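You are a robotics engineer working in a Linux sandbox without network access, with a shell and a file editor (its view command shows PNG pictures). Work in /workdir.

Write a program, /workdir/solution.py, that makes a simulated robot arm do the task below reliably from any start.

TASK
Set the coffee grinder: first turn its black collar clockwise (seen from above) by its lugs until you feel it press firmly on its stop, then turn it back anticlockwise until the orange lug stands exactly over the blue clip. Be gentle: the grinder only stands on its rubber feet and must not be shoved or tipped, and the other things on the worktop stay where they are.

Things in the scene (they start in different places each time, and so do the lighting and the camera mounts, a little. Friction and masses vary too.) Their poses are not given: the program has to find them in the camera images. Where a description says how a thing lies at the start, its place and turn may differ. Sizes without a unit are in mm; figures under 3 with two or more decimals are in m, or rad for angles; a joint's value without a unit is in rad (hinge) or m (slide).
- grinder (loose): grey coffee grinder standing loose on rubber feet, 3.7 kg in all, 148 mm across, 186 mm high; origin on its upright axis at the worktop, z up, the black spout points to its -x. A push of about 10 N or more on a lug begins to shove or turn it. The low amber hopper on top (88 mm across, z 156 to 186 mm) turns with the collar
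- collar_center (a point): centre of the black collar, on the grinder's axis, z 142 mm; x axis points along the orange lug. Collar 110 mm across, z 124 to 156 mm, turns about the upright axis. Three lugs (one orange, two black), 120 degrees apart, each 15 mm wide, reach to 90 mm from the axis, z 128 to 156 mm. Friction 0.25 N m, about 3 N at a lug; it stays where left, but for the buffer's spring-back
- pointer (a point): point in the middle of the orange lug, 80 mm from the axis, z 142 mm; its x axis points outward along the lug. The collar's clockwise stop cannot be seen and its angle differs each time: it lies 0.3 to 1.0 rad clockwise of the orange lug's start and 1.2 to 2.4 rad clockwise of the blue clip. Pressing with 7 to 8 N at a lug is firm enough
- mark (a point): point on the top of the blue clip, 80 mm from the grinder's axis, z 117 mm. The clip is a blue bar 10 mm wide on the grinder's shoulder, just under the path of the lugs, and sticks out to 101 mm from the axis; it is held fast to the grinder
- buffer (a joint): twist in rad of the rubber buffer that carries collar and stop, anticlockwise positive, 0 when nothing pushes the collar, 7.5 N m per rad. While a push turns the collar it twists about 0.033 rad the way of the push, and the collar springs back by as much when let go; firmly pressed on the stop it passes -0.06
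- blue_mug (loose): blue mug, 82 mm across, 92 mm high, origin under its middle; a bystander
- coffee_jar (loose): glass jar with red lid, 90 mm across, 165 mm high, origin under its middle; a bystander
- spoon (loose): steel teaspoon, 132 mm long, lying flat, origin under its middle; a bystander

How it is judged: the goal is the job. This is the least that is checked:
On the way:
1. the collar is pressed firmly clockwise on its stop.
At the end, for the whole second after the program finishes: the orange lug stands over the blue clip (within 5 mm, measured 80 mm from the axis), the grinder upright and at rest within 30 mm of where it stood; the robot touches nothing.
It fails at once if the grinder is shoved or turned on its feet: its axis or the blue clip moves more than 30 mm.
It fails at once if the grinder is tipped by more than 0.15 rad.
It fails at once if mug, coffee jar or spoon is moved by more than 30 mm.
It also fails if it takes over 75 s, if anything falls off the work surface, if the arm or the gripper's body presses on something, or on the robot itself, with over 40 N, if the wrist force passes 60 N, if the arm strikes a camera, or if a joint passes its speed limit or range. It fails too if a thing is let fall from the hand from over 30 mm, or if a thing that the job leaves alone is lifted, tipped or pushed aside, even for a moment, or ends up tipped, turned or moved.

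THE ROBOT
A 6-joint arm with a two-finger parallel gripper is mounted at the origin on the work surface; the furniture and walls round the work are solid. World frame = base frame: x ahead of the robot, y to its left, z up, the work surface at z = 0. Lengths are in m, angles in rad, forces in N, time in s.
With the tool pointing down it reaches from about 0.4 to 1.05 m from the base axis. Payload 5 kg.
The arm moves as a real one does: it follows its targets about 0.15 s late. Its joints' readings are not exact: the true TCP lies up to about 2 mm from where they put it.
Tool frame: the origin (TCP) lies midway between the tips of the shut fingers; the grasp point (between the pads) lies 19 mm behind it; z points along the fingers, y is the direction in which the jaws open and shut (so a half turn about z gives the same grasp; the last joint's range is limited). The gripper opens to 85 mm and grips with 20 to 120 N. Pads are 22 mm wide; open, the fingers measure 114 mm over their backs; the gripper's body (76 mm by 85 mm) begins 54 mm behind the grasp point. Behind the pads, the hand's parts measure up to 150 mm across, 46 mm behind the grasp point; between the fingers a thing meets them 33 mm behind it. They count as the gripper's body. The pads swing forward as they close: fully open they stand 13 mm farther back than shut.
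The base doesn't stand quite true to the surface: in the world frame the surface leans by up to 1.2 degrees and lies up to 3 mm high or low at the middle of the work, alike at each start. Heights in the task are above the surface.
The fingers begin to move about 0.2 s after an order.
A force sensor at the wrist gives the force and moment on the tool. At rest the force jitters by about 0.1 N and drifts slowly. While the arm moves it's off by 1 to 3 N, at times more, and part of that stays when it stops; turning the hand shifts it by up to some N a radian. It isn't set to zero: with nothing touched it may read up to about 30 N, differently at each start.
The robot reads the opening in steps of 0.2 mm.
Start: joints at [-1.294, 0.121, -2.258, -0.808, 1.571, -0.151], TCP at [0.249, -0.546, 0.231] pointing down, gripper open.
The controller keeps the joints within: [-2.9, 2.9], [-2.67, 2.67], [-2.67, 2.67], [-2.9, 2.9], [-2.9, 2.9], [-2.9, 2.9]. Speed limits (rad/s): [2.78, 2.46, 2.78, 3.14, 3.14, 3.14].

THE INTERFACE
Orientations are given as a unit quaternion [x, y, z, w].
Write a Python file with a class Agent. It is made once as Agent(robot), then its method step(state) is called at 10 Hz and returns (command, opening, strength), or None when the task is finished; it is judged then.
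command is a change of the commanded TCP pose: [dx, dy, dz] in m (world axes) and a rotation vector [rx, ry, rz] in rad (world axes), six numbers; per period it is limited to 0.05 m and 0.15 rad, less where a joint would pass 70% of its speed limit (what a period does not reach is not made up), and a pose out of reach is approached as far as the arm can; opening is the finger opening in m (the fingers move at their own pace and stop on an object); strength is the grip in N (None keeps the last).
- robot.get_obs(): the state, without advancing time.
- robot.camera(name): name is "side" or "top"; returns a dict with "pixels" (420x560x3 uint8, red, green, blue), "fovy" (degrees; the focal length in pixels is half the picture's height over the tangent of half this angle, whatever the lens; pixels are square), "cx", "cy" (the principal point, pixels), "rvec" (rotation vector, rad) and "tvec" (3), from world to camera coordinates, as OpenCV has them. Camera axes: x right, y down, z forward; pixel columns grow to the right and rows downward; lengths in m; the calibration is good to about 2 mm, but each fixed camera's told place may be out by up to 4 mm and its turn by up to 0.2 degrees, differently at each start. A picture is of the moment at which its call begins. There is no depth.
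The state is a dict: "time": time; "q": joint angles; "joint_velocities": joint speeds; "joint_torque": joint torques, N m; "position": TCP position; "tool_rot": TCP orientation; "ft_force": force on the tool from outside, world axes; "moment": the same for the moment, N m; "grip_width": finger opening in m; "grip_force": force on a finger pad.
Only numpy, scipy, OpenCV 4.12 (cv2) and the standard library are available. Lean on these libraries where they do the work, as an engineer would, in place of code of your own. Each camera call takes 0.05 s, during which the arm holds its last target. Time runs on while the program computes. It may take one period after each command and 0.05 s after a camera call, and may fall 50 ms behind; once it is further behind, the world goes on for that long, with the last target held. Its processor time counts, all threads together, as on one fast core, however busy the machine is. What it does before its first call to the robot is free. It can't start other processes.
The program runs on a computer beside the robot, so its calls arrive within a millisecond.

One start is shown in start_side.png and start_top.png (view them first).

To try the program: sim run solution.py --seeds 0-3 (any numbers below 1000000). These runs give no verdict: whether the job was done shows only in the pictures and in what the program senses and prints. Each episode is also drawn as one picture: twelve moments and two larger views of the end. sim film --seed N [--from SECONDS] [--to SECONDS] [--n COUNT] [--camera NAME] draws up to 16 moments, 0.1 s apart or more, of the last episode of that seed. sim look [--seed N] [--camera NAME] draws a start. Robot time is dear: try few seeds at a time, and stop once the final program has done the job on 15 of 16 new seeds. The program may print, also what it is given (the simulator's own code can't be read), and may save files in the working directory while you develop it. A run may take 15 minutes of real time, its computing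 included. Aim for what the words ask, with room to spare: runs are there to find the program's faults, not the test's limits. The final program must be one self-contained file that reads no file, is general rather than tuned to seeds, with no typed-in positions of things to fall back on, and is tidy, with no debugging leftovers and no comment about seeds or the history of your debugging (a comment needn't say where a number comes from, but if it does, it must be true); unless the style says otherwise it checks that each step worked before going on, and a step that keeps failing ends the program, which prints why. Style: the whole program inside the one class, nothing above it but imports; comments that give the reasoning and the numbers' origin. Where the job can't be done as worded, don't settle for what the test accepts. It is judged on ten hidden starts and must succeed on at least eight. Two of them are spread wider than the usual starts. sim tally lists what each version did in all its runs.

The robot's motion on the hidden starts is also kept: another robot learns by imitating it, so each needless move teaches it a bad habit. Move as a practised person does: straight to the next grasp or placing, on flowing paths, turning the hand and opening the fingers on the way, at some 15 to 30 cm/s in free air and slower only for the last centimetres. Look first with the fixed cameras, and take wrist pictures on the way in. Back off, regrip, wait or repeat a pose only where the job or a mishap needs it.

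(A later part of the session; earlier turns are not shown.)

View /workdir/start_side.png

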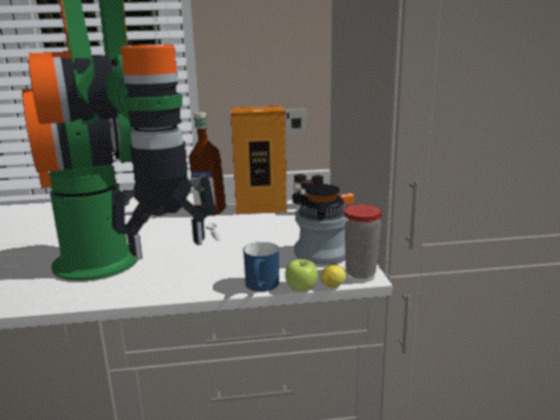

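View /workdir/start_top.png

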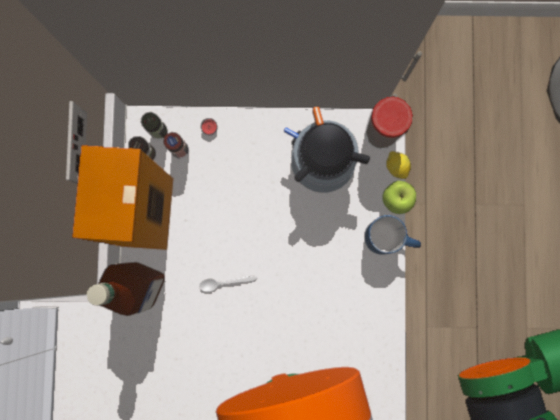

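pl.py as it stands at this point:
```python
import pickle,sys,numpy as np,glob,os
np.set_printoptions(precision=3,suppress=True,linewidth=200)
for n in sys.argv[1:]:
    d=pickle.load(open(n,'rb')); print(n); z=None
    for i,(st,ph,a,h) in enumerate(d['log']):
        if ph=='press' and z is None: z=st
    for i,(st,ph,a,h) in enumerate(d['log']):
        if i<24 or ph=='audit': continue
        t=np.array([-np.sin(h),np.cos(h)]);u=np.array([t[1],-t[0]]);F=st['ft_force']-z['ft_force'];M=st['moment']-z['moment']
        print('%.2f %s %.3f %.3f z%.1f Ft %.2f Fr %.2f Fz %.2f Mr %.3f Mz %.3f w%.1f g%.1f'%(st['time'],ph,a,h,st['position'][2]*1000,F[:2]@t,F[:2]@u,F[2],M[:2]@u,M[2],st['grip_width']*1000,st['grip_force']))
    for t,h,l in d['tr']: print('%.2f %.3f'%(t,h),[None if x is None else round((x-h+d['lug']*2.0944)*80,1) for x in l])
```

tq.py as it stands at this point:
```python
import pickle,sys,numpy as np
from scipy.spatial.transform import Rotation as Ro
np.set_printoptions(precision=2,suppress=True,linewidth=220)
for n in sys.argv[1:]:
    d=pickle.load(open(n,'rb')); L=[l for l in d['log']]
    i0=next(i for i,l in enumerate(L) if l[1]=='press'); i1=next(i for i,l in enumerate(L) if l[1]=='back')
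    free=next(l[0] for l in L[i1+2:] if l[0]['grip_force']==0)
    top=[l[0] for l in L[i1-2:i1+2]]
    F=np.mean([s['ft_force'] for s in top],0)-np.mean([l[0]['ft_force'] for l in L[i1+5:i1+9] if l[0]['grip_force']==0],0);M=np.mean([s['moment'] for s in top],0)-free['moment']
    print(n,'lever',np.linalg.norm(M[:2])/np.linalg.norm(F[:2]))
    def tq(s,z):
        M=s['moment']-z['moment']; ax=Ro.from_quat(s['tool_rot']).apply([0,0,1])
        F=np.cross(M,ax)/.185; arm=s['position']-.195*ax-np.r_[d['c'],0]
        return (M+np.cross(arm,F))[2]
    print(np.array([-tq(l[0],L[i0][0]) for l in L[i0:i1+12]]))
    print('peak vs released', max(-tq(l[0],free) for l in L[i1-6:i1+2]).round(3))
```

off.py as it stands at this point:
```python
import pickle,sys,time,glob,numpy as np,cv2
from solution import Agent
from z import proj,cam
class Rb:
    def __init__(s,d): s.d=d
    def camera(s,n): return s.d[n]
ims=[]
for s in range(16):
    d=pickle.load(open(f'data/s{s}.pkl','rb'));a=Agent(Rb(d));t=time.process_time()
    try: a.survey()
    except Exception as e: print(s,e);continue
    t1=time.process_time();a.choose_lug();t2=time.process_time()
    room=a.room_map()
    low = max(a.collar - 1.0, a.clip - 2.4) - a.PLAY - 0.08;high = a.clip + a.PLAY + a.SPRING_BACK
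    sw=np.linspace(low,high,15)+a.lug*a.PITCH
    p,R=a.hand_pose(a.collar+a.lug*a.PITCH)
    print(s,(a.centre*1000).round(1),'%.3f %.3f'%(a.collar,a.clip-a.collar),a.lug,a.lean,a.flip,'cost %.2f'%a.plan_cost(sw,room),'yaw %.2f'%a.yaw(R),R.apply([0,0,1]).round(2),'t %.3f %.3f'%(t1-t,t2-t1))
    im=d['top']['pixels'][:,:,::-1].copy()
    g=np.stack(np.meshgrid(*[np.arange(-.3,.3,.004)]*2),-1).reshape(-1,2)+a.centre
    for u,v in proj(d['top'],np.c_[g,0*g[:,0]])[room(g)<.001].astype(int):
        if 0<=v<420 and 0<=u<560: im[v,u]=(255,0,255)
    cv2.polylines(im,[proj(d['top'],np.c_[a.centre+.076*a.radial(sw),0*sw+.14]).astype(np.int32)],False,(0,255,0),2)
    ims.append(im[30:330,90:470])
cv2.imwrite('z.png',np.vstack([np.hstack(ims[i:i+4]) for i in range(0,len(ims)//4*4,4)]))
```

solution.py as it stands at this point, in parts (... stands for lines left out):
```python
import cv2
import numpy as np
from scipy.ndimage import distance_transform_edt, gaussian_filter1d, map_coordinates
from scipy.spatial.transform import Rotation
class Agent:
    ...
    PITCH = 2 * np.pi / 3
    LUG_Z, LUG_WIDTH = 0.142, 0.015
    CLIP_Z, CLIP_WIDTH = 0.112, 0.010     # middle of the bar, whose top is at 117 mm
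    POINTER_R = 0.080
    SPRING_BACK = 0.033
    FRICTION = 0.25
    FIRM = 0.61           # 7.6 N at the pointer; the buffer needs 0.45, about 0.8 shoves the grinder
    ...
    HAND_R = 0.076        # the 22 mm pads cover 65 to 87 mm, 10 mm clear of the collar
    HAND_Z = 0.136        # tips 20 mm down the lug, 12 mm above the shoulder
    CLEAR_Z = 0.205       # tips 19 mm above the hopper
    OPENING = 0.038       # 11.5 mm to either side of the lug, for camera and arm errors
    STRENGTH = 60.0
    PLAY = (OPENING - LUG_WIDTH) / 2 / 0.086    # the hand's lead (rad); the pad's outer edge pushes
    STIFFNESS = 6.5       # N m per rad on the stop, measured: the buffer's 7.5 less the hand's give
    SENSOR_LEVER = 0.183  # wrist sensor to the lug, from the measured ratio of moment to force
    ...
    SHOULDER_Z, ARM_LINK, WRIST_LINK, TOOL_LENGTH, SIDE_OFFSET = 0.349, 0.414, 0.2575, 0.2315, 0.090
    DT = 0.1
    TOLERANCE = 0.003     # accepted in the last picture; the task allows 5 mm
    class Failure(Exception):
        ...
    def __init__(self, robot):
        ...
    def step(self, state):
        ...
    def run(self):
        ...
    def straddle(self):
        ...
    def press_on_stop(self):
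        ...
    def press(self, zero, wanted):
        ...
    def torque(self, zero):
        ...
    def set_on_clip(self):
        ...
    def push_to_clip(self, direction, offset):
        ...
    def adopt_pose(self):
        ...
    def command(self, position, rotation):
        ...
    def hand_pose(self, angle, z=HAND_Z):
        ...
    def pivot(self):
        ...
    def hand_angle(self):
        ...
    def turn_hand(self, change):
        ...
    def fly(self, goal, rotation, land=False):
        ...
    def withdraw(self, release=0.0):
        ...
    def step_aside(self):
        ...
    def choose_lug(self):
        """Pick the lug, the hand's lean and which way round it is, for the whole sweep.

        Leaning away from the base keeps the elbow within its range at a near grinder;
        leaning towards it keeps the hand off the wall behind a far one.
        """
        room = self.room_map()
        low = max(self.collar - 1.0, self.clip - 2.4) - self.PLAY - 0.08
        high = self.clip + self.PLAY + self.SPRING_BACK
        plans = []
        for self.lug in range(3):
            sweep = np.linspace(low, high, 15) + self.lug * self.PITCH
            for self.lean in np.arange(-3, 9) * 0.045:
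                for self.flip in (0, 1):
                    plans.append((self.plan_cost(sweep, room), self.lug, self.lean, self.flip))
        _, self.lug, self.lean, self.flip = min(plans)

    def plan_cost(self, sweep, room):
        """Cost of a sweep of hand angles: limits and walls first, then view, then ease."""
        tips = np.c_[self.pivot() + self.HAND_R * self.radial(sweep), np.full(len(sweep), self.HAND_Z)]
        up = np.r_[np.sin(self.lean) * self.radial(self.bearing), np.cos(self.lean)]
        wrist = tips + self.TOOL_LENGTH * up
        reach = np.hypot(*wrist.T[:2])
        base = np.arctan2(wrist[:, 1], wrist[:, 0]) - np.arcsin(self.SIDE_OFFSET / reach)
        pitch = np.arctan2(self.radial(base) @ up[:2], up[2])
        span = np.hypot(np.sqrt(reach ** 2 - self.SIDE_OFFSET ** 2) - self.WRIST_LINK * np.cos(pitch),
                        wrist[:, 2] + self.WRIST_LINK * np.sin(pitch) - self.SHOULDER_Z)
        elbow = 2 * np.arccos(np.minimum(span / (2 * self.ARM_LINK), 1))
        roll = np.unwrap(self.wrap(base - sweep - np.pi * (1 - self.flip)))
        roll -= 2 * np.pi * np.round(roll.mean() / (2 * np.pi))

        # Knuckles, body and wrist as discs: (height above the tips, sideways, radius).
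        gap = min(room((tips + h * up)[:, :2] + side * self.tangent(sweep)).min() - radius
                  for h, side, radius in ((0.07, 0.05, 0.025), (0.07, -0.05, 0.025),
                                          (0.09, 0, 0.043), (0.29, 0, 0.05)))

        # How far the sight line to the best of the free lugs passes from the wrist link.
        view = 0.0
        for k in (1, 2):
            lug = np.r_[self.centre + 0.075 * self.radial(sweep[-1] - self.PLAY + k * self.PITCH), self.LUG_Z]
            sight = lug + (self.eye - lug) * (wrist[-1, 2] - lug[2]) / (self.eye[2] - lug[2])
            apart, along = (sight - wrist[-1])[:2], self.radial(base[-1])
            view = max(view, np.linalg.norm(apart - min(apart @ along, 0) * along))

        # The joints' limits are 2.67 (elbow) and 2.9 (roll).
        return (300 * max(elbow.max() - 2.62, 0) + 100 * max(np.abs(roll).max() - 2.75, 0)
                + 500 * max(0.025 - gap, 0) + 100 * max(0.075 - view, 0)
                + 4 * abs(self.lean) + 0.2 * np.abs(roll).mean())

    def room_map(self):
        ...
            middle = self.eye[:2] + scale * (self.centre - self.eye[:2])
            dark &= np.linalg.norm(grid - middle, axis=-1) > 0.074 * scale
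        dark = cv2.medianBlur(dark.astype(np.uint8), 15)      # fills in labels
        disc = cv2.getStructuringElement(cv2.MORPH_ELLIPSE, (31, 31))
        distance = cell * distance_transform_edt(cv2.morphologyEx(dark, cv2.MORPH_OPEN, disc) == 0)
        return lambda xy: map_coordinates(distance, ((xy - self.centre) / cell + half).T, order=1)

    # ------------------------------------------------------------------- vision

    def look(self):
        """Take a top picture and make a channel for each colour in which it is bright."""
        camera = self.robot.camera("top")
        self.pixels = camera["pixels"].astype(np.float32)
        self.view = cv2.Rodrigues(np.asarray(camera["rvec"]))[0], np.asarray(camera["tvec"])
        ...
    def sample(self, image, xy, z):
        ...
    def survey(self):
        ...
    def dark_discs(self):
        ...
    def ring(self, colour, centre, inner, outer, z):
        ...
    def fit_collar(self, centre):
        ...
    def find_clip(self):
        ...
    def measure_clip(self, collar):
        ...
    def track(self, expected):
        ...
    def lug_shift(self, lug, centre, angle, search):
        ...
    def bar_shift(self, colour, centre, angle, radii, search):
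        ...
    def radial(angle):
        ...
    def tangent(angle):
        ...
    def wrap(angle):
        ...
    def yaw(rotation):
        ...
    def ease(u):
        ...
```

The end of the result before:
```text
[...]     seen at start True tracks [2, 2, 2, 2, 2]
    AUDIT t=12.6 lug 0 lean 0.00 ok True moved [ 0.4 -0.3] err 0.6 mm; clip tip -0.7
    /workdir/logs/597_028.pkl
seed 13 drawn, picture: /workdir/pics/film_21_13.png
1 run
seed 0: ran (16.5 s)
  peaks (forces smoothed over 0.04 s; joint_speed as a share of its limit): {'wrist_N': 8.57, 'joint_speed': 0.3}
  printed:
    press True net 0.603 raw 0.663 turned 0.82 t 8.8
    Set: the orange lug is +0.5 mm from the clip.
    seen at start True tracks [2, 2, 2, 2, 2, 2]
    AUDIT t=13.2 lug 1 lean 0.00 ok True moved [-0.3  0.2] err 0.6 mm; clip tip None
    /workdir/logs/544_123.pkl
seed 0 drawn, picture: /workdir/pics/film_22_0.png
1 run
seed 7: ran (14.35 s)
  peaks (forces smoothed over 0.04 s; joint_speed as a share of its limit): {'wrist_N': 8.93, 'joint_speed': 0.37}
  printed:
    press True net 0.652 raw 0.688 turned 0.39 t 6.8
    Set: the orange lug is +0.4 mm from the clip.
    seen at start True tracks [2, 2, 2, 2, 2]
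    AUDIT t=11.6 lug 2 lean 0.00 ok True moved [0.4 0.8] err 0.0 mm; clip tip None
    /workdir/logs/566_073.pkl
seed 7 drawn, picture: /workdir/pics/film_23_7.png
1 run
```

```bash
cd /workdir; sed -i 's/max(-tq(l\[0\],free)/max(tq(l[0],free)/; s/\[-tq(l\[0\],L/[tq(l[0],L/' tq.py; python3 tq.py logs/519* logs/597* logs/544* logs/566*; python3 pl.py logs/597* | sed -n 1,75p
```

View /workdir/pics/film_21_13.png

```text
logs/519_004.pkl lever 0.19851735297860862
[ 0.   -0.02 -0.01 -0.01 -0.01  0.12  0.26  0.26  0.28  0.26  0.27  0.26  0.26  0.25  0.26  0.25  0.25  0.24  0.25  0.24  0.36  0.52  0.59  0.6   0.6   0.6   0.58  0.44  0.16 -0.04 -0.03 -0.03 -0.02 -0.31 -0.31 -0.31]
peak vs released 0.64
logs/597_028.pkl lever 0.17147349057984443
[ 0.    0.   -0.    0.    0.01  0.01  0.02  0.12  0.29  0.29  0.29  0.3   0.3   0.31  0.31  0.31  0.31  0.32  0.33  0.33  0.33  0.34  0.35  0.35  0.36  0.37  0.37  0.39  0.38  0.4   0.4   0.41  0.41  0.43  0.43  0.44
  0.46  0.53  0.69  0.77  0.8   0.79  0.8   0.78  0.64  0.36  0.18  0.15  0.12 -0.1  -0.19 -0.22 -0.24]
peak vs released 0.617
logs/544_123.pkl lever 0.18380334168246565
[ 0.    0.   -0.   -0.   -0.   -0.    0.08  0.25  0.27  0.27  0.28  0.28  0.29  0.28  0.28  0.28  0.28  0.28  0.28  0.29  0.29  0.28  0.3   0.3   0.29  0.29  0.28  0.28  0.3   0.3   0.3   0.3   0.3   0.3   0.31  0.32
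  0.32  0.32  0.47  0.6   0.65  0.65  0.66  0.66  0.62  0.5   0.23  0.04  0.03  0.02  0.02 -0.25 -0.24 -0.26]
peak vs released 0.622
logs/566_073.pkl lever 0.18992049033357616
[ 0.   -0.    0.01  0.01 -0.    0.01  0.02  0.08  0.23  0.26  0.26  0.27  0.26  0.26  0.27  0.28  0.29  0.28  0.29  0.3   0.29  0.45  0.6   0.67  0.68  0.68  0.68  0.66  0.54  0.24  0.03  0.02  0.02  0.   -0.25 -0.26
 -0.26]
peak vs released 0.657
logs/597_028.pkl
2.45 start 2.851 3.436 z207.7 Ft -0.61 Fr 0.79 Fz 0.80 Mr -0.024 Mz 0.013 w38.0 g0.0
2.55 start 2.851 3.268 z206.8 Ft -1.19 Fr 1.38 Fz 0.56 Mr -0.021 Mz 0.006 w38.0 g0.0
2.65 start 2.851 3.107 z206.1 Ft 0.20 Fr 0.63 Fz 0.13 Mr -0.032 Mz 0.002 w38.0 g0.0
2.75 start 2.851 2.980 z204.5 Ft -0.80 Fr 0.22 Fz 1.21 Mr -0.035 Mz 0.004 w38.0 g0.0
2.85 start 2.851 2.900 z199.3 Ft -0.36 Fr 0.57 Fz 0.37 Mr -0.034 Mz 0.002 w38.0 g0.0
2.95 start 2.851 2.868 z191.6 Ft -0.72 Fr 0.18 Fz 1.05 Mr -0.021 Mz 0.002 w38.0 g0.0
3.05 start 2.851 2.862 z181.7 Ft -0.35 Fr 0.89 Fz 0.07 Mr -0.012 Mz 0.000 w38.0 g0.0
3.15 start 2.851 2.863 z171.1 Ft -0.32 Fr 2.75 Fz 1.84 Mr -0.004 Mz 0.002 w38.0 g0.0
3.25 start 2.851 2.863 z160.7 Ft -0.06 Fr -0.46 Fz 1.82 Mr -0.004 Mz -0.005 w38.0 g0.0
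3.35 start 2.851 2.864 z150.9 Ft -0.46 Fr 0.94 Fz -0.02 Mr -0.005 Mz -0.003 w38.0 g0.0
3.45 start 2.851 2.864 z142.7 Ft -0.29 Fr 0.18 Fz 0.30 Mr -0.001 Mz 0.005 w38.0 g0.0
3.55 start 2.851 2.863 z137.2 Ft -0.28 Fr 0.33 Fz 0.15 Mr -0.003 Mz -0.004 w38.0 g0.0
3.65 press 2.826 2.860 z135.6 Ft 0.00 Fr 0.00 Fz 0.00 Mr 0.000 Mz 0.000 w38.0 g0.0
3.75 press 2.801 2.855 z136.7 Ft -0.57 Fr 1.20 Fz 0.85 Mr 0.002 Mz 0.002 w38.0 g0.0
3.85 press 2.776 2.839 z137.4 Ft -0.05 Fr 1.00 Fz -0.19 Mr -0.004 Mz 0.000 w38.0 g0.0
3.95 press 2.751 2.816 z137.4 Ft 0.39 Fr 1.32 Fz 0.85 Mr -0.006 Mz 0.006 w38.0 g0.0
4.05 press 2.726 2.790 z137.4 Ft 0.70 Fr 0.57 Fz -0.01 Mr -0.017 Mz 0.020 w38.0 g0.0
4.15 press 2.701 2.764 z137.2 Ft -0.40 Fr -0.01 Fz -0.19 Mr -0.014 Mz 0.015 w38.0 g0.0
4.25 press 2.676 2.739 z136.7 Ft -0.20 Fr 0.93 Fz 0.15 Mr -0.016 Mz 0.025 w38.0 g0.0
4.35 press 2.651 2.716 z136.5 Ft 1.02 Fr 0.33 Fz 0.66 Mr 0.185 Mz 0.048 w38.0 g0.5
4.45 press 2.626 2.693 z136.5 Ft 3.72 Fr -0.55 Fz 1.11 Mr 0.503 Mz 0.088 w38.0 g1.4
4.55 press 2.601 2.669 z136.5 Ft 3.59 Fr -0.66 Fz 0.35 Mr 0.492 Mz 0.088 w38.0 g1.5
4.65 press 2.576 2.643 z136.5 Ft 2.97 Fr -0.48 Fz -0.44 Mr 0.488 Mz 0.091 w38.0 g1.4
4.75 press 2.551 2.618 z136.5 Ft 3.27 Fr 0.12 Fz -0.45 Mr 0.486 Mz 0.098 w38.0 g1.5
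4.85 press 2.526 2.592 z136.5 Ft 2.90 Fr 0.15 Fz -0.20 Mr 0.490 Mz 0.097 w38.0 g1.4
4.95 press 2.501 2.567 z136.4 Ft 3.20 Fr -0.32 Fz -0.55 Mr 0.470 Mz 0.113 w38.0 g1.4
5.05 press 2.476 2.542 z136.4 Ft 3.35 Fr -0.94 Fz -0.42 Mr 0.457 Mz 0.121 w38.0 g1.4
5.15 press 2.451 2.517 z136.5 Ft 2.06 Fr -1.49 Fz -0.42 Mr 0.441 Mz 0.128 w38.0 g1.4
5.25 press 2.426 2.492 z136.4 Ft 2.38 Fr -0.18 Fz -1.32 Mr 0.431 Mz 0.134 w38.0 g1.4
5.35 press 2.401 2.466 z136.4 Ft 3.27 Fr -1.27 Fz -0.73 Mr 0.429 Mz 0.146 w38.0 g1.4
5.45 press 2.376 2.441 z136.4 Ft 2.47 Fr 0.14 Fz -1.50 Mr 0.410 Mz 0.163 w38.0 g1.4
5.55 press 2.351 2.416 z136.4 Ft 2.93 Fr -1.19 Fz -1.38 Mr 0.394 Mz 0.171 w38.0 g1.4
5.65 press 2.326 2.391 z136.4 Ft 2.94 Fr -0.49 Fz -2.44 Mr 0.378 Mz 0.174 w38.0 g1.4
5.75 press 2.301 2.365 z136.4 Ft 2.84 Fr -1.84 Fz -2.95 Mr 0.380 Mz 0.182 w38.0 g1.4
5.85 press 2.276 2.340 z136.4 Ft 1.92 Fr -0.75 Fz -1.47 Mr 0.383 Mz 0.189 w38.0 g1.4
5.95 press 2.251 2.315 z136.5 Ft 2.78 Fr -1.17 Fz -0.88 Mr 0.365 Mz 0.202 w38.0 g1.4
6.05 press 2.226 2.290 z136.5 Ft 2.57 Fr -1.59 Fz -1.04 Mr 0.367 Mz 0.205 w38.0 g1.4
6.15 press 2.201 2.265 z136.5 Ft 1.84 Fr -1.75 Fz -2.16 Mr 0.348 Mz 0.228 w38.0 g1.4
6.25 press 2.176 2.239 z136.5 Ft 2.37 Fr -1.60 Fz -1.58 Mr 0.356 Mz 0.227 w38.0 g1.4
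6.35 press 2.151 2.214 z136.5 Ft 2.69 Fr -1.34 Fz -1.91 Mr 0.367 Mz 0.235 w38.0 g1.4
6.45 press 2.126 2.189 z136.5 Ft 2.56 Fr -1.85 Fz -1.84 Mr 0.345 Mz 0.241 w38.0 g1.4
6.55 press 2.101 2.164 z136.5 Ft 2.01 Fr -1.94 Fz -1.85 Mr 0.345 Mz 0.256 w38.0 g1.4
6.65 press 2.076 2.139 z136.5 Ft 2.83 Fr -1.62 Fz -2.43 Mr 0.335 Mz 0.264 w38.0 g1.4
6.75 press 2.051 2.114 z136.5 Ft 2.92 Fr -1.87 Fz -1.87 Mr 0.338 Mz 0.272 w38.0 g1.4
6.85 press 2.026 2.088 z136.5 Ft 3.07 Fr -1.89 Fz -1.81 Mr 0.323 Mz 0.283 w38.0 g1.4
6.95 press 2.001 2.063 z136.5 Ft 3.24 Fr -0.80 Fz -2.15 Mr 0.335 Mz 0.290 w38.0 g1.4
7.05 press 1.976 2.038 z136.5 Ft 2.91 Fr -3.30 Fz -1.53 Mr 0.327 Mz 0.301 w38.0 g1.4
7.15 press 1.951 2.013 z136.5 Ft 2.56 Fr -0.86 Fz -1.48 Mr 0.326 Mz 0.311 w38.0 g1.4
7.25 press 1.926 1.988 z136.5 Ft 3.44 Fr -1.12 Fz -1.02 Mr 0.314 Mz 0.328 w38.0 g1.4
7.35 press 1.924 1.963 z136.5 Ft 3.83 Fr -2.73 Fz -0.98 Mr 0.431 Mz 0.349 w38.0 g1.7
7.45 press 1.924 1.940 z136.4 Ft 5.22 Fr -2.39 Fz -0.24 Mr 0.748 Mz 0.380 w38.0 g2.5
7.55 press 1.924 1.927 z136.3 Ft 5.89 Fr -1.87 Fz 1.35 Mr 0.957 Mz 0.378 w38.0 g3.0
7.65 press 1.924 1.925 z136.3 Ft 5.99 Fr -2.17 Fz 1.46 Mr 0.987 Mz 0.392 w38.0 g3.1
7.75 back 1.939 1.925 z136.3 Ft 5.95 Fr -2.58 Fz 1.59 Mr 0.977 Mz 0.394 w38.0 g3.0
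7.85 back 1.969 1.925 z136.3 Ft 5.99 Fr -2.44 Fz 1.36 Mr 0.977 Mz 0.396 w38.0 g3.0
7.95 back 2.014 1.925 z136.3 Ft 5.89 Fr -1.38 Fz 2.09 Mr 1.012 Mz 0.364 w38.0 g3.0
8.05 back 2.074 1.938 z136.3 Ft 4.70 Fr -0.84 Fz 2.56 Mr 0.767 Mz 0.327 w38.0 g2.4
8.15 back 2.149 1.975 z136.3 Ft 1.12 Fr 0.22 Fz 2.15 Mr 0.226 Mz 0.267 w38.0 g0.9
8.25 back 2.239 2.026 z136.3 Ft 0.23 Fr 1.06 Fz -0.14 Mr -0.096 Mz 0.217 w38.0 g0.0
8.35 back 2.339 2.093 z136.4 Ft 0.24 Fr 1.92 Fz -0.20 Mr -0.095 Mz 0.191 w38.0 g0.0
8.45 back 2.439 2.176 z136.5 Ft -1.13 Fr 0.99 Fz 0.70 Mr -0.088 Mz 0.154 w38.0 g0.0
8.55 back 2.539 2.271 z136.5 Ft -3.02 Fr 1.65 Fz -1.03 Mr -0.477 Mz 0.096 w38.0 g1.1
8.65 back 2.639 2.368 z136.6 Ft -4.55 Fr 0.12 Fz -0.11 Mr -0.630 Mz 0.068 w38.0 g1.6
8.75 back 2.739 2.467 z136.6 Ft -2.54 Fr 2.41 Fz 0.16 Mr -0.689 Mz 0.062 w38.0 g1.6
8.85 back 2.839 2.567 z136.5 Ft -3.96 Fr 3.36 Fz 0.44 Mr -0.731 Mz 0.057 w38.0 g1.7
8.95 back 2.939 2.668 z136.5 Ft -2.76 Fr 6.19 Fz -0.63 Mr -0.742 Mz 0.033 w38.0 g1.7
9.05 back 3.039 2.770 z136.5 Ft -4.49 Fr 2.60 Fz 0.86 Mr -0.737 Mz 0.012 w38.0 g1.7
9.15 back 3.139 2.871 z136.5 Ft -2.42 Fr 3.62 Fz 1.37 Mr -0.725 Mz 0.005 w38.0 g1.7
9.25 back 3.239 2.973 z136.5 Ft -4.45 Fr 3.00 Fz 0.50 Mr -0.714 Mz -0.007 w38.0 g1.7
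9.35 back 3.339 3.076 z136.5 Ft -3.83 Fr 3.90 Fz 1.17 Mr -0.703 Mz -0.022 w38.0 g1.7
9.45 back 3.439 3.177 z136.5 Ft -4.16 Fr 1.03 Fz 2.19 Mr -0.591 Mz -0.058 w38.0 g1.6
9.55 back 3.539 3.276 z136.7 Ft -1.68 Fr -2.75 Fz -1.63 Mr -0.382 Mz -0.110 w38.0 g1.5
9.65 back 3.639 3.376 z136.8 Ft -3.79 Fr -0.65 Fz -1.33 Mr -0.451 Mz -0.079 w38.0 g1.5
9.75 back 3.739 3.478 z136.8 Ft -4.09 Fr 1.29 Fz 2.94 Mr -0.586 Mz -0.031 w38.0 g1.6
```

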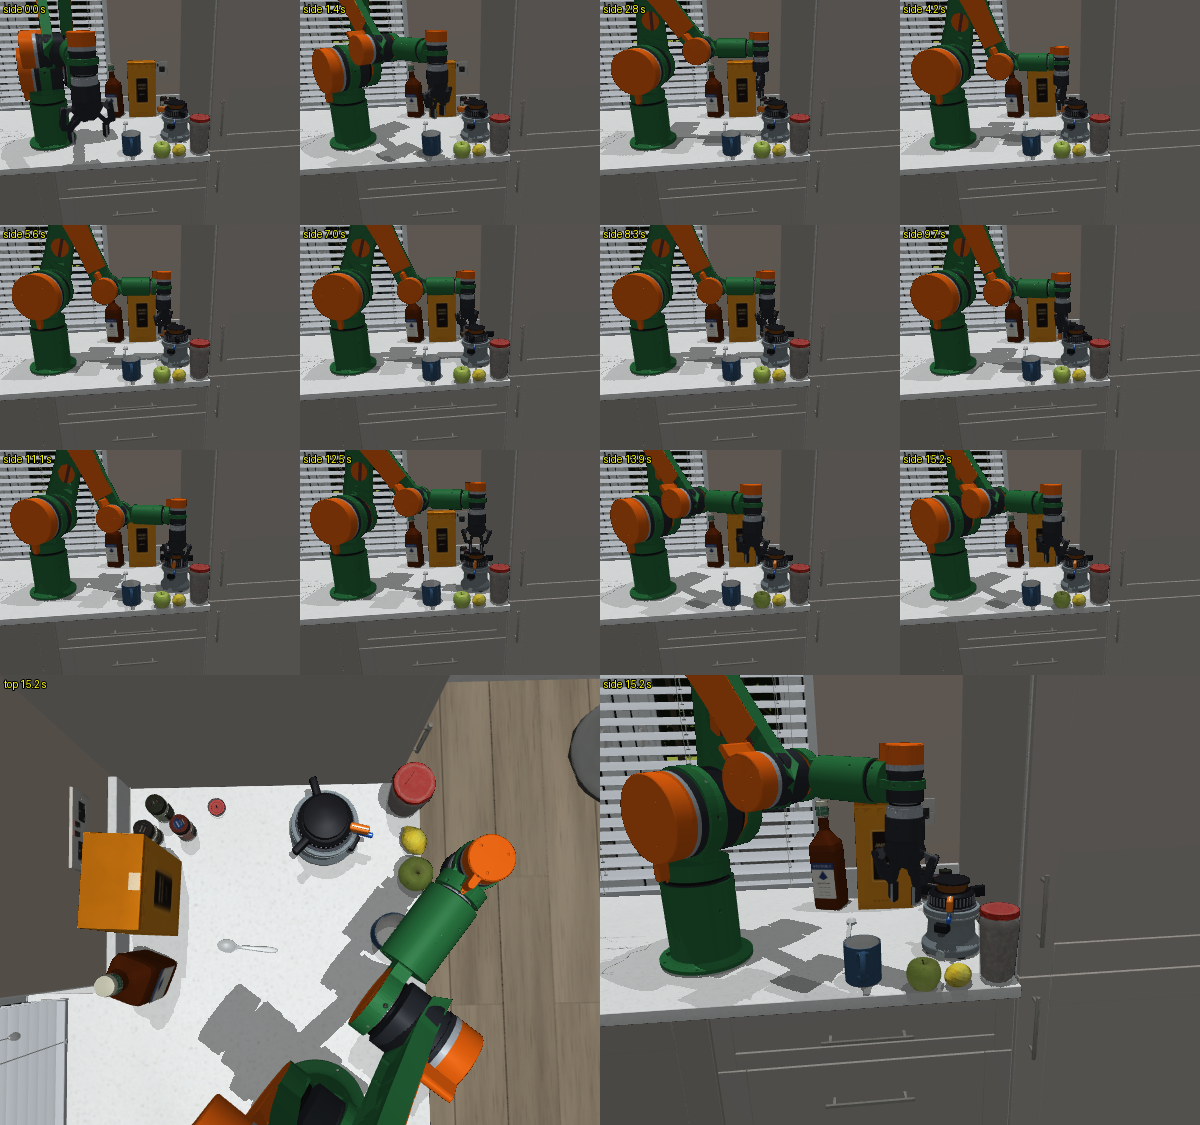

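```bash
cd /workdir; python3 - <<'E'
s=open('solution.py').read()
def rep(a,b):
    global s
    assert s.count(a)==1,a
    s=s.replace(a,b)
def between(a,b,new):
    global s
    i=s.index(a);j=s.index(b,i); s=s[:i]+new+s[j:]
rep("        room = self.room_map()\n","        to_wall, to_jar = self.room_maps()\n")
rep("self.plan_cost(sweep, room), self","self.plan_cost(sweep, to_wall, to_jar), self")
rep("def plan_cost(self, sweep, room):","def plan_cost(self, sweep, to_wall, to_jar):")
between("        # Knuckles, body","        # How far the sight",'''        def gap(distance, *discs):
            """Least room left by parts of the hand: (height above the tips, sideways, radius)."""
            return min(distance((tips + height * up)[:, :2] + side * self.tangent(sweep)).min() - radius
                       for height, side, radius in discs)

        # Knuckles, body and wrist pass above the jar; only the fingers reach down beside it.
        wall_gap = gap(to_wall, (0.07, 0.05, 0.025), (0.07, -0.05, 0.025), (0.09, 0, 0.043), (0.29, 0, 0.05))
        jar_gap = gap(to_jar, (0.025, 0.026, 0.013), (0.025, -0.026, 0.013))

''')
between("        # The joints' limits","    # ------------------------------------------------------------------- vision",'''        # Each margin costs 1 when used by one unit, and steeply more as it runs out.
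        # The joints' limits are 2.67 (elbow) and 2.9 (roll); the wrist link is 5 cm in radius.
        used = np.array([(elbow.max() - 2.60) / 0.02, (np.abs(roll).max() - 2.75) / 0.04,
                         (0.030 - wall_gap) / 0.007, (0.020 - jar_gap) / 0.006])
        return (np.sum(np.maximum(used, 0) ** 2) + 60 * max(0.075 - view, 0)
                + 4 * abs(self.lean) + 0.2 * np.abs(roll).mean())

    def room_maps(self):
        """Distance to the tall things, and to the jar, each as a function of place.

        Walls and bulky things show as large patches well under half as bright as the
        white worktop, which shadows are not. Patches under 12 cm across are lower than
        the hand, and to the right, where the hand comes from, the dark is only the floor.
        """
        cell, half = 0.004, 100
        steps = np.arange(-half, half + 1) * cell
        grid = self.centre + np.stack(np.meshgrid(steps, steps, indexing="ij"), axis=-1)

        def distance_to(mask, least_size):
            disc = cv2.getStructuringElement(cv2.MORPH_ELLIPSE, (int(least_size / cell) | 1,) * 2)
            mask = cv2.morphologyEx(mask.astype(np.uint8), cv2.MORPH_OPEN, disc)
            mask[0, 0] = 1                                # a far corner, in case nothing is found
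            distance = cell * distance_transform_edt(mask == 0)
            return lambda xy: map_coordinates(distance, ((xy - self.centre) / cell + half).T, order=1)

        light = self.sample(self.pixels.min(axis=2), grid, 0.0)
        dark = (light < 0.42 * np.percentile(light, 85)) & (grid[..., 1] > self.centre[1] - 0.14)
        for z in (0.0, 0.06, 0.124):                      # blank out the grinder itself
            scale = self.eye[2] / (self.eye[2] - z)
            middle = self.eye[:2] + scale * (self.centre - self.eye[:2])
            dark &= np.linalg.norm(grid - middle, axis=-1) > 0.074 * scale
        dark = cv2.medianBlur(dark.astype(np.uint8), 15)  # fills in pale labels
        red, green, blue = cv2.split(self.sample(self.pixels, grid, 0.165))
        lid = (red > 1.5 * green) & (green - blue < 0.15 * red)
        return distance_to(dark, 0.12), distance_to(lid, 0.06)

''')
open('solution.py','w').write(s)
o=open('off.py').read().replace("room=a.room_map()","w,j=a.room_maps();room=lambda g:np.minimum(w(g),j(g))").replace("a.plan_cost(sw,room)","a.plan_cost(sw,w,j)").replace("R.apply([0,0,1]).round(2)","j(a.centre[None]).round(3)")
open('off.py','w').write(o)
E
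python3 off.py
cat > stress.py <<'E'
import numpy as np
src=open('solution.py').read().replace("        # Each margin costs","        self.info=(elbow.max(),np.abs(roll).max(),wall_gap,jar_gap,view)\n        # Each margin costs")
exec(src)
rng=np.random.default_rng(0);out=[]
J=np.array([.63,-.18])
for n in range(500):
    a=Agent(None); a.centre=np.array([rng.uniform(.42,.61),rng.uniform(-.11,.17)])
    if np.linalg.norm(a.centre-J)<.147: continue
    a.bearing=np.arctan2(*a.centre[::-1]);a.eye=np.array([.3,.035,1.42])
    a.collar=rng.uniform(0,6.28);a.clip=a.collar+rng.uniform(1.2,2.4)-rng.uniform(.3,1)
    w=lambda p:np.maximum(0,np.minimum(.712-p[:,0],.32-p[:,1]));j=lambda p:np.maximum(0,np.linalg.norm(p-J,axis=1)-.045)
    a.room_maps=lambda:(w,j);a.choose_lug()
    low = max(a.collar - 1.0, a.clip - 2.4) - a.PLAY - 0.08;high = a.clip + a.PLAY + a.SPRING_BACK
    c=a.plan_cost(np.linspace(low,high,15)+a.lug*a.PITCH,w,j);out.append([c,*a.centre,a.lean,*a.info])
o=np.array(out);np.set_printoptions(precision=3,suppress=True)
print('cost x y lean elbow roll wall jar view');print(np.percentile(o,[0,1,5,50,95,99,100],axis=0));print(o[np.argsort(-o[:,0])[:8]])
E
python3 stress.py
```

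View /workdir/z.png

```text
0 [544.9 123.9] 4.913 1.129 1 0.0 1 cost 0.15 yaw 0.72 [0.279] t 0.048 0.044
1 [464.5 119.8] 4.478 0.985 1 0.0 1 cost 0.11 yaw 0.29 [0.321] t 0.033 0.043
2 [448.5 -86.1] 5.546 1.440 0 0.135 1 cost 0.67 yaw -0.74 [0.181] t 0.033 0.044
3 [469.1 -36.5] 4.208 1.363 1 0.045 1 cost 0.45 yaw 0.02 [0.204] t 0.033 0.042
4 [588.4  33.8] 4.650 0.789 2 -0.045 0 cost 0.45 yaw -0.59 [0.192] t 0.032 0.043
5 [564.2  -6. ] 0.178 1.415 1 0.0 0 cost 0.18 yaw -0.87 [0.161] t 0.028 0.043
6 [480.2  15.2] 3.893 0.818 1 0.0 1 cost 0.11 yaw -0.30 [0.249] t 0.036 0.049
7 [566.8  73.8] 3.808 1.840 2 0.0 0 cost 0.21 yaw -1.43 [0.242] t 0.035 0.040
8 [509.2  38.3] 5.677 0.892 0 0.0 1 cost 0.13 yaw -0.61 [0.233] t 0.036 0.046
9 [511.8 115.1] 3.396 0.995 1 0.045 1 cost 0.35 yaw -0.79 [0.288] t 0.032 0.046
10 [548.8 111.4] 2.021 0.802 2 0.0 1 cost 0.11 yaw -0.07 [0.273] t 0.033 0.045
11 [519.9  -4.1] 1.417 1.925 2 0.0 1 cost 0.13 yaw -0.68 [0.181] t 0.029 0.039
12 [516.3  20.5] 3.353 0.965 1 0.0 1 cost 0.30 yaw -0.84 [0.219] t 0.032 0.048
13 [598.  -28.4] 2.851 1.599 0 0.0 0 cost 0.17 yaw -0.29 [0.147] t 0.041 0.051
14 [596.    1.1] 3.724 0.909 0 0.0 0 cost 0.17 yaw 0.58 [0.146] t 0.035 0.050
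15 [512.  144.3] 0.276 0.731 0 0.0 1 cost 0.10 yaw 0.28 [0.322] t 0.032 0.042
cost x y lean elbow roll wall jar view
[[ 0.083  0.421 -0.11  -0.135  2.249  0.841  0.     0.017  0.071]
 [ 0.088  0.422 -0.106 -0.135  2.327  0.893  0.017  0.021  0.079]
 [ 0.102  0.426 -0.091 -0.09   2.406  1.033  0.027  0.029  0.088]
 [ 0.278  0.493  0.047  0.     2.58   1.666  0.068  0.126  0.112]
 [ 1.41   0.596  0.158  0.27   2.606  2.306  0.113  0.233  0.13 ]
 [ 4.33   0.608  0.167  0.315  2.608  2.462  0.132  0.26   0.134]
 [19.11   0.61   0.169  0.36   2.612  2.639  0.148  0.287  0.136]]
[[19.11   0.609  0.11  -0.135  2.526  2.344  0.     0.204  0.1  ]
 [16.669  0.609  0.165 -0.135  2.495  2.349  0.002  0.242  0.096]
 [15.977  0.607  0.05  -0.135  2.553  2.25   0.003  0.145  0.107]
 [ 6.105  0.595  0.082 -0.135  2.573  2.307  0.014  0.162  0.108]
 [ 4.598  0.596  0.013 -0.135  2.584  2.361  0.016  0.058  0.11 ]
 [ 3.911  0.608  0.074 -0.135  2.544  2.022  0.018  0.116  0.108]
 [ 3.403  0.598  0.082 -0.135  2.567  2.127  0.019  0.146  0.113]
 [ 3.082  0.604 -0.027 -0.135  2.562  1.821  0.019  0.061  0.121]]
```

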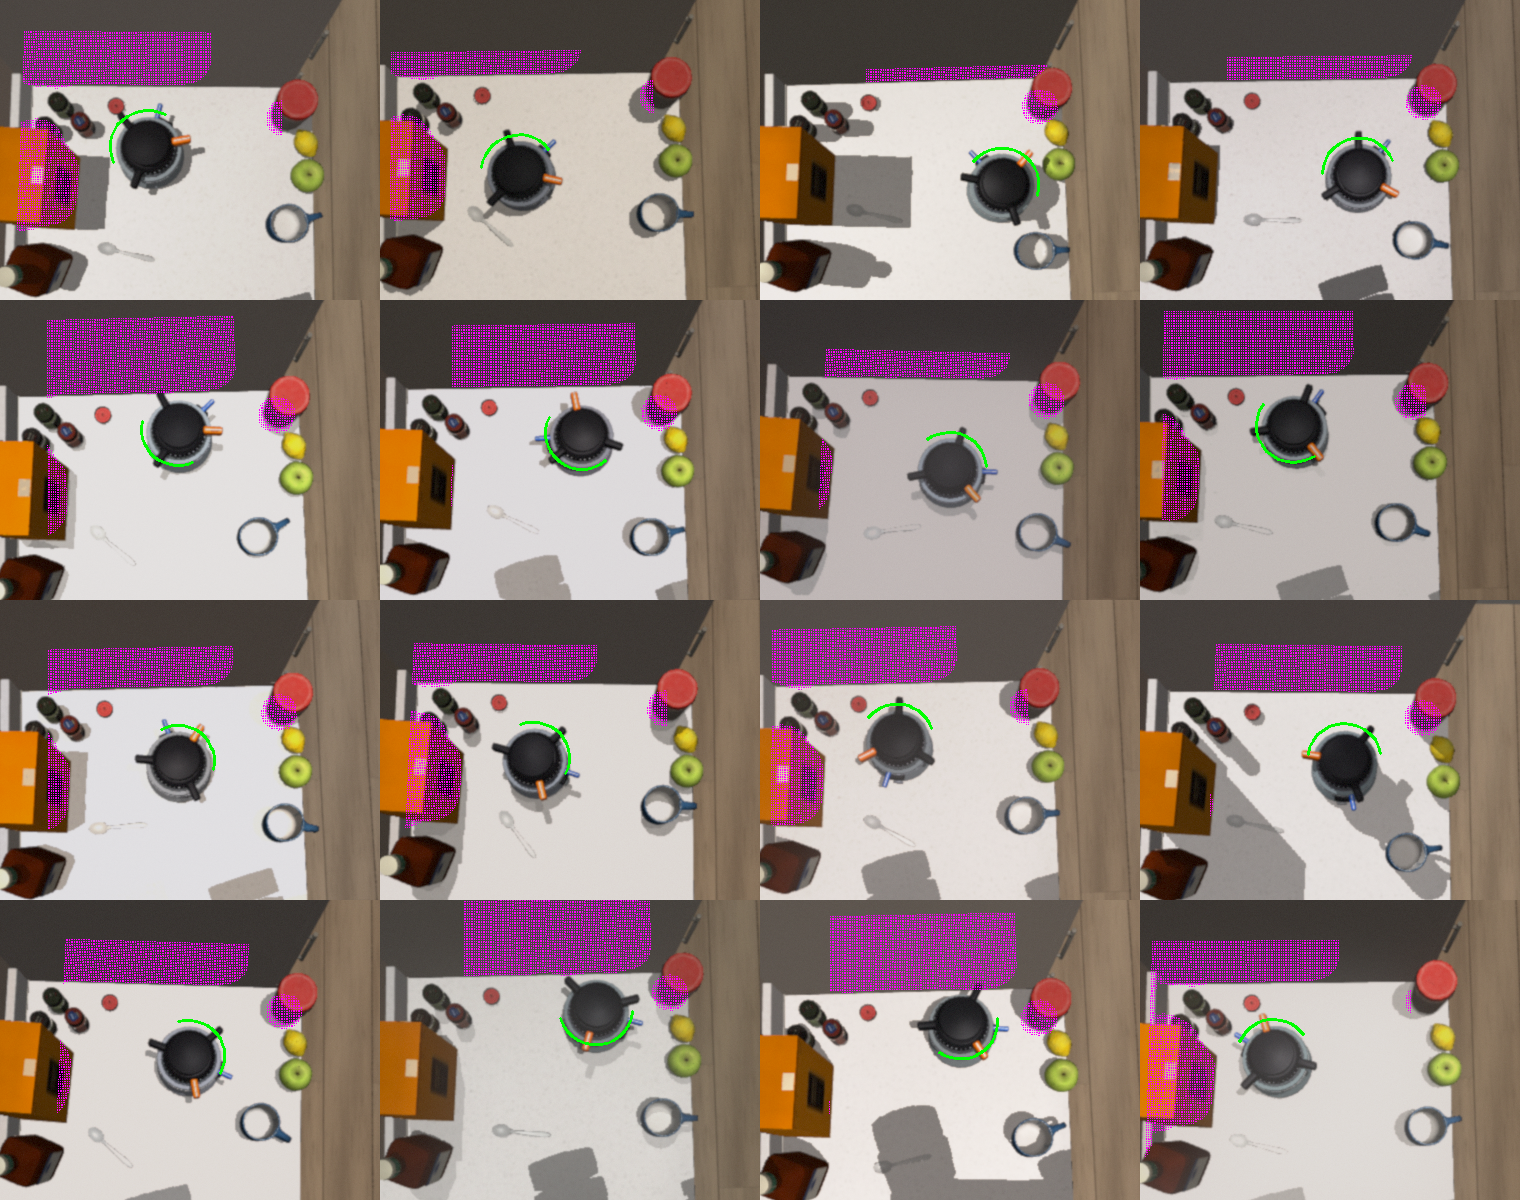

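```bash
cd /workdir; sed -i 's/np.arange(-3, 9) \* 0.045/np.arange(-6, 9) * 0.045/' solution.py; python3 stress.py | tail -8 | head -4
cat dev.py > fa.py; cat >> fa.py <<'E'
D=Agent
class Agent(D):
    # steep lean; clip treated as hidden at the start
    def choose_lug(s):
        super().choose_lug(); s.lean=.32; s.clip_seen=False; s.clip+=.08
E
cat dev.py > fb.py; cat >> fb.py <<'E'
D=Agent
class Agent(D):
    # steep lean back; first stroke blind and overshooting
    def choose_lug(s):
        super().choose_lug(); s.lean=-.27; s.n=0
    def push_to_clip(s,d,o):
        s.n+=1; print('push',d,round(o,3),s.collar-s.clip); yield from super().push_to_clip(d,o-.1*(s.n==1))
    def track(s,e):
        return False if s.ph=='back' else super().track(e)
E
cat dev.py > fc.py; cat >> fc.py <<'E'
D=Agent
class Agent(D):
    # finger lands on the lug; clip not visible until the arm steps aside after the press
    def choose_lug(s):
        super().choose_lug(); s.collar+=.33
    def measure_clip(s,c):
        if s.ph!='back' and any(l[1]=='press' for l in s.log): super().measure_clip(c)
E
sim run fa.py --seeds 3; sim run fb.py --seeds 4; sim run fc.py --seeds 8
```

```text
[[11.346  0.609  0.11  -0.27   2.568  2.341  0.008  0.205  0.127]
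 [ 9.682  0.609  0.165 -0.27   2.537  2.346  0.01   0.242  0.123]
 [ 8.982  0.607  0.05  -0.27   2.594  2.247  0.011  0.146  0.131]
 [ 3.142  0.595  0.082 -0.27   2.613  2.304  0.022  0.163  0.129]
seed 3: ran (14.9 s)
  peaks (forces smoothed over 0.04 s; joint_speed as a share of its limit): {'wrist_N': 8.22, 'joint_speed': 0.3}
  printed:
    press True net 0.628 raw 0.660 turned 0.68 t 7.2
    Set: the orange lug is +0.5 mm from the clip.
    seen at start True tracks [1, 1, 2, 2, 2, 2]
    AUDIT t=11.7 lug 1 lean 0.32 ok True moved [0.  0.7] err 0.6 mm; clip tip None
    /workdir/logs/469_036.pkl
seed 3 drawn, picture: /workdir/pics/film_24_3.png
1 run
seed 4: ran (19.05 s, 0.05 s of it while the program computed)
  peaks (forces smoothed over 0.04 s; joint_speed as a share of its limit): {'wrist_N': 8.05, 'joint_speed': 0.37}
  printed:
    press True net 0.617 raw 0.714 turned 0.98 t 8.9
    push 1 -0.134 -0.7897689490701012
    push -1.0 0.121 0.08732876712328785
    Set: the orange lug is +1.4 mm from the clip.
    seen at start True tracks [2, 2]
    AUDIT t=16.1 lug 2 lean -0.27 ok True moved [-0.5  0.4] err 1.1 mm; clip tip None
    /workdir/logs/588_033.pkl
seed 4 drawn, picture: /workdir/pics/film_25_4.png
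1 run
seed 8: stopped at 3.61 s: the force at the wrist passed 60 N (3.61 s)
  peaks (forces smoothed over 0.04 s; joint_speed as a share of its limit): {'wrist_N': 62.87, 'joint_speed': 0.21}
seed 8 drawn, picture: /workdir/pics/film_26_8.png
1 run
```

```bash
cd /workdir; sed -i 's/; s.collar+=.33//' fc.py; sim run fc.py --seeds 8; python3 - <<'E'
import pickle,glob,numpy as np
for n in sorted(glob.glob('logs/*')):
    d=pickle.load(open(n,'rb')); a0=d['col']+d['lug']*2.0944
    h=next(l[3] for l in d['log'] if l[1]=='press' and l[0]['grip_force']>.7)
    print(n,'free travel before contact, mm: %.1f'%((a0-h-.02)*86))
E
```

```text
seed 8: ran (20.1 s)
  peaks (forces smoothed over 0.04 s; joint_speed as a share of its limit): {'wrist_N': 8.49, 'joint_speed': 0.28}
  printed:
    press True net 0.611 raw 0.669 turned 0.68 t 7.5
    Set: the orange lug is -0.7 mm from the clip.
    seen at start False tracks [1, 1, 1, 1, 1, 1, 1]
    AUDIT t=17.0 lug 0 lean 0.00 ok True moved [-0.1 -0.9] err -0.8 mm; clip tip None
    /workdir/logs/509_038.pkl
seed 8 drawn, picture: /workdir/pics/film_27_8.png
1 run
logs/448_086.pkl free travel before contact, mm: 14.6
logs/469_036.pkl free travel before contact, mm: 8.3
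logs/480_015.pkl free travel before contact, mm: 11.4
logs/509_038.pkl free travel before contact, mm: 10.4
logs/519_004.pkl free travel before contact, mm: 8.2
logs/544_123.pkl free travel before contact, mm: 10.4
logs/566_073.pkl free travel before contact, mm: 12.1
logs/588_033.pkl free travel before contact, mm: 14.2
logs/597_028.pkl free travel before contact, mm: 11.9
```

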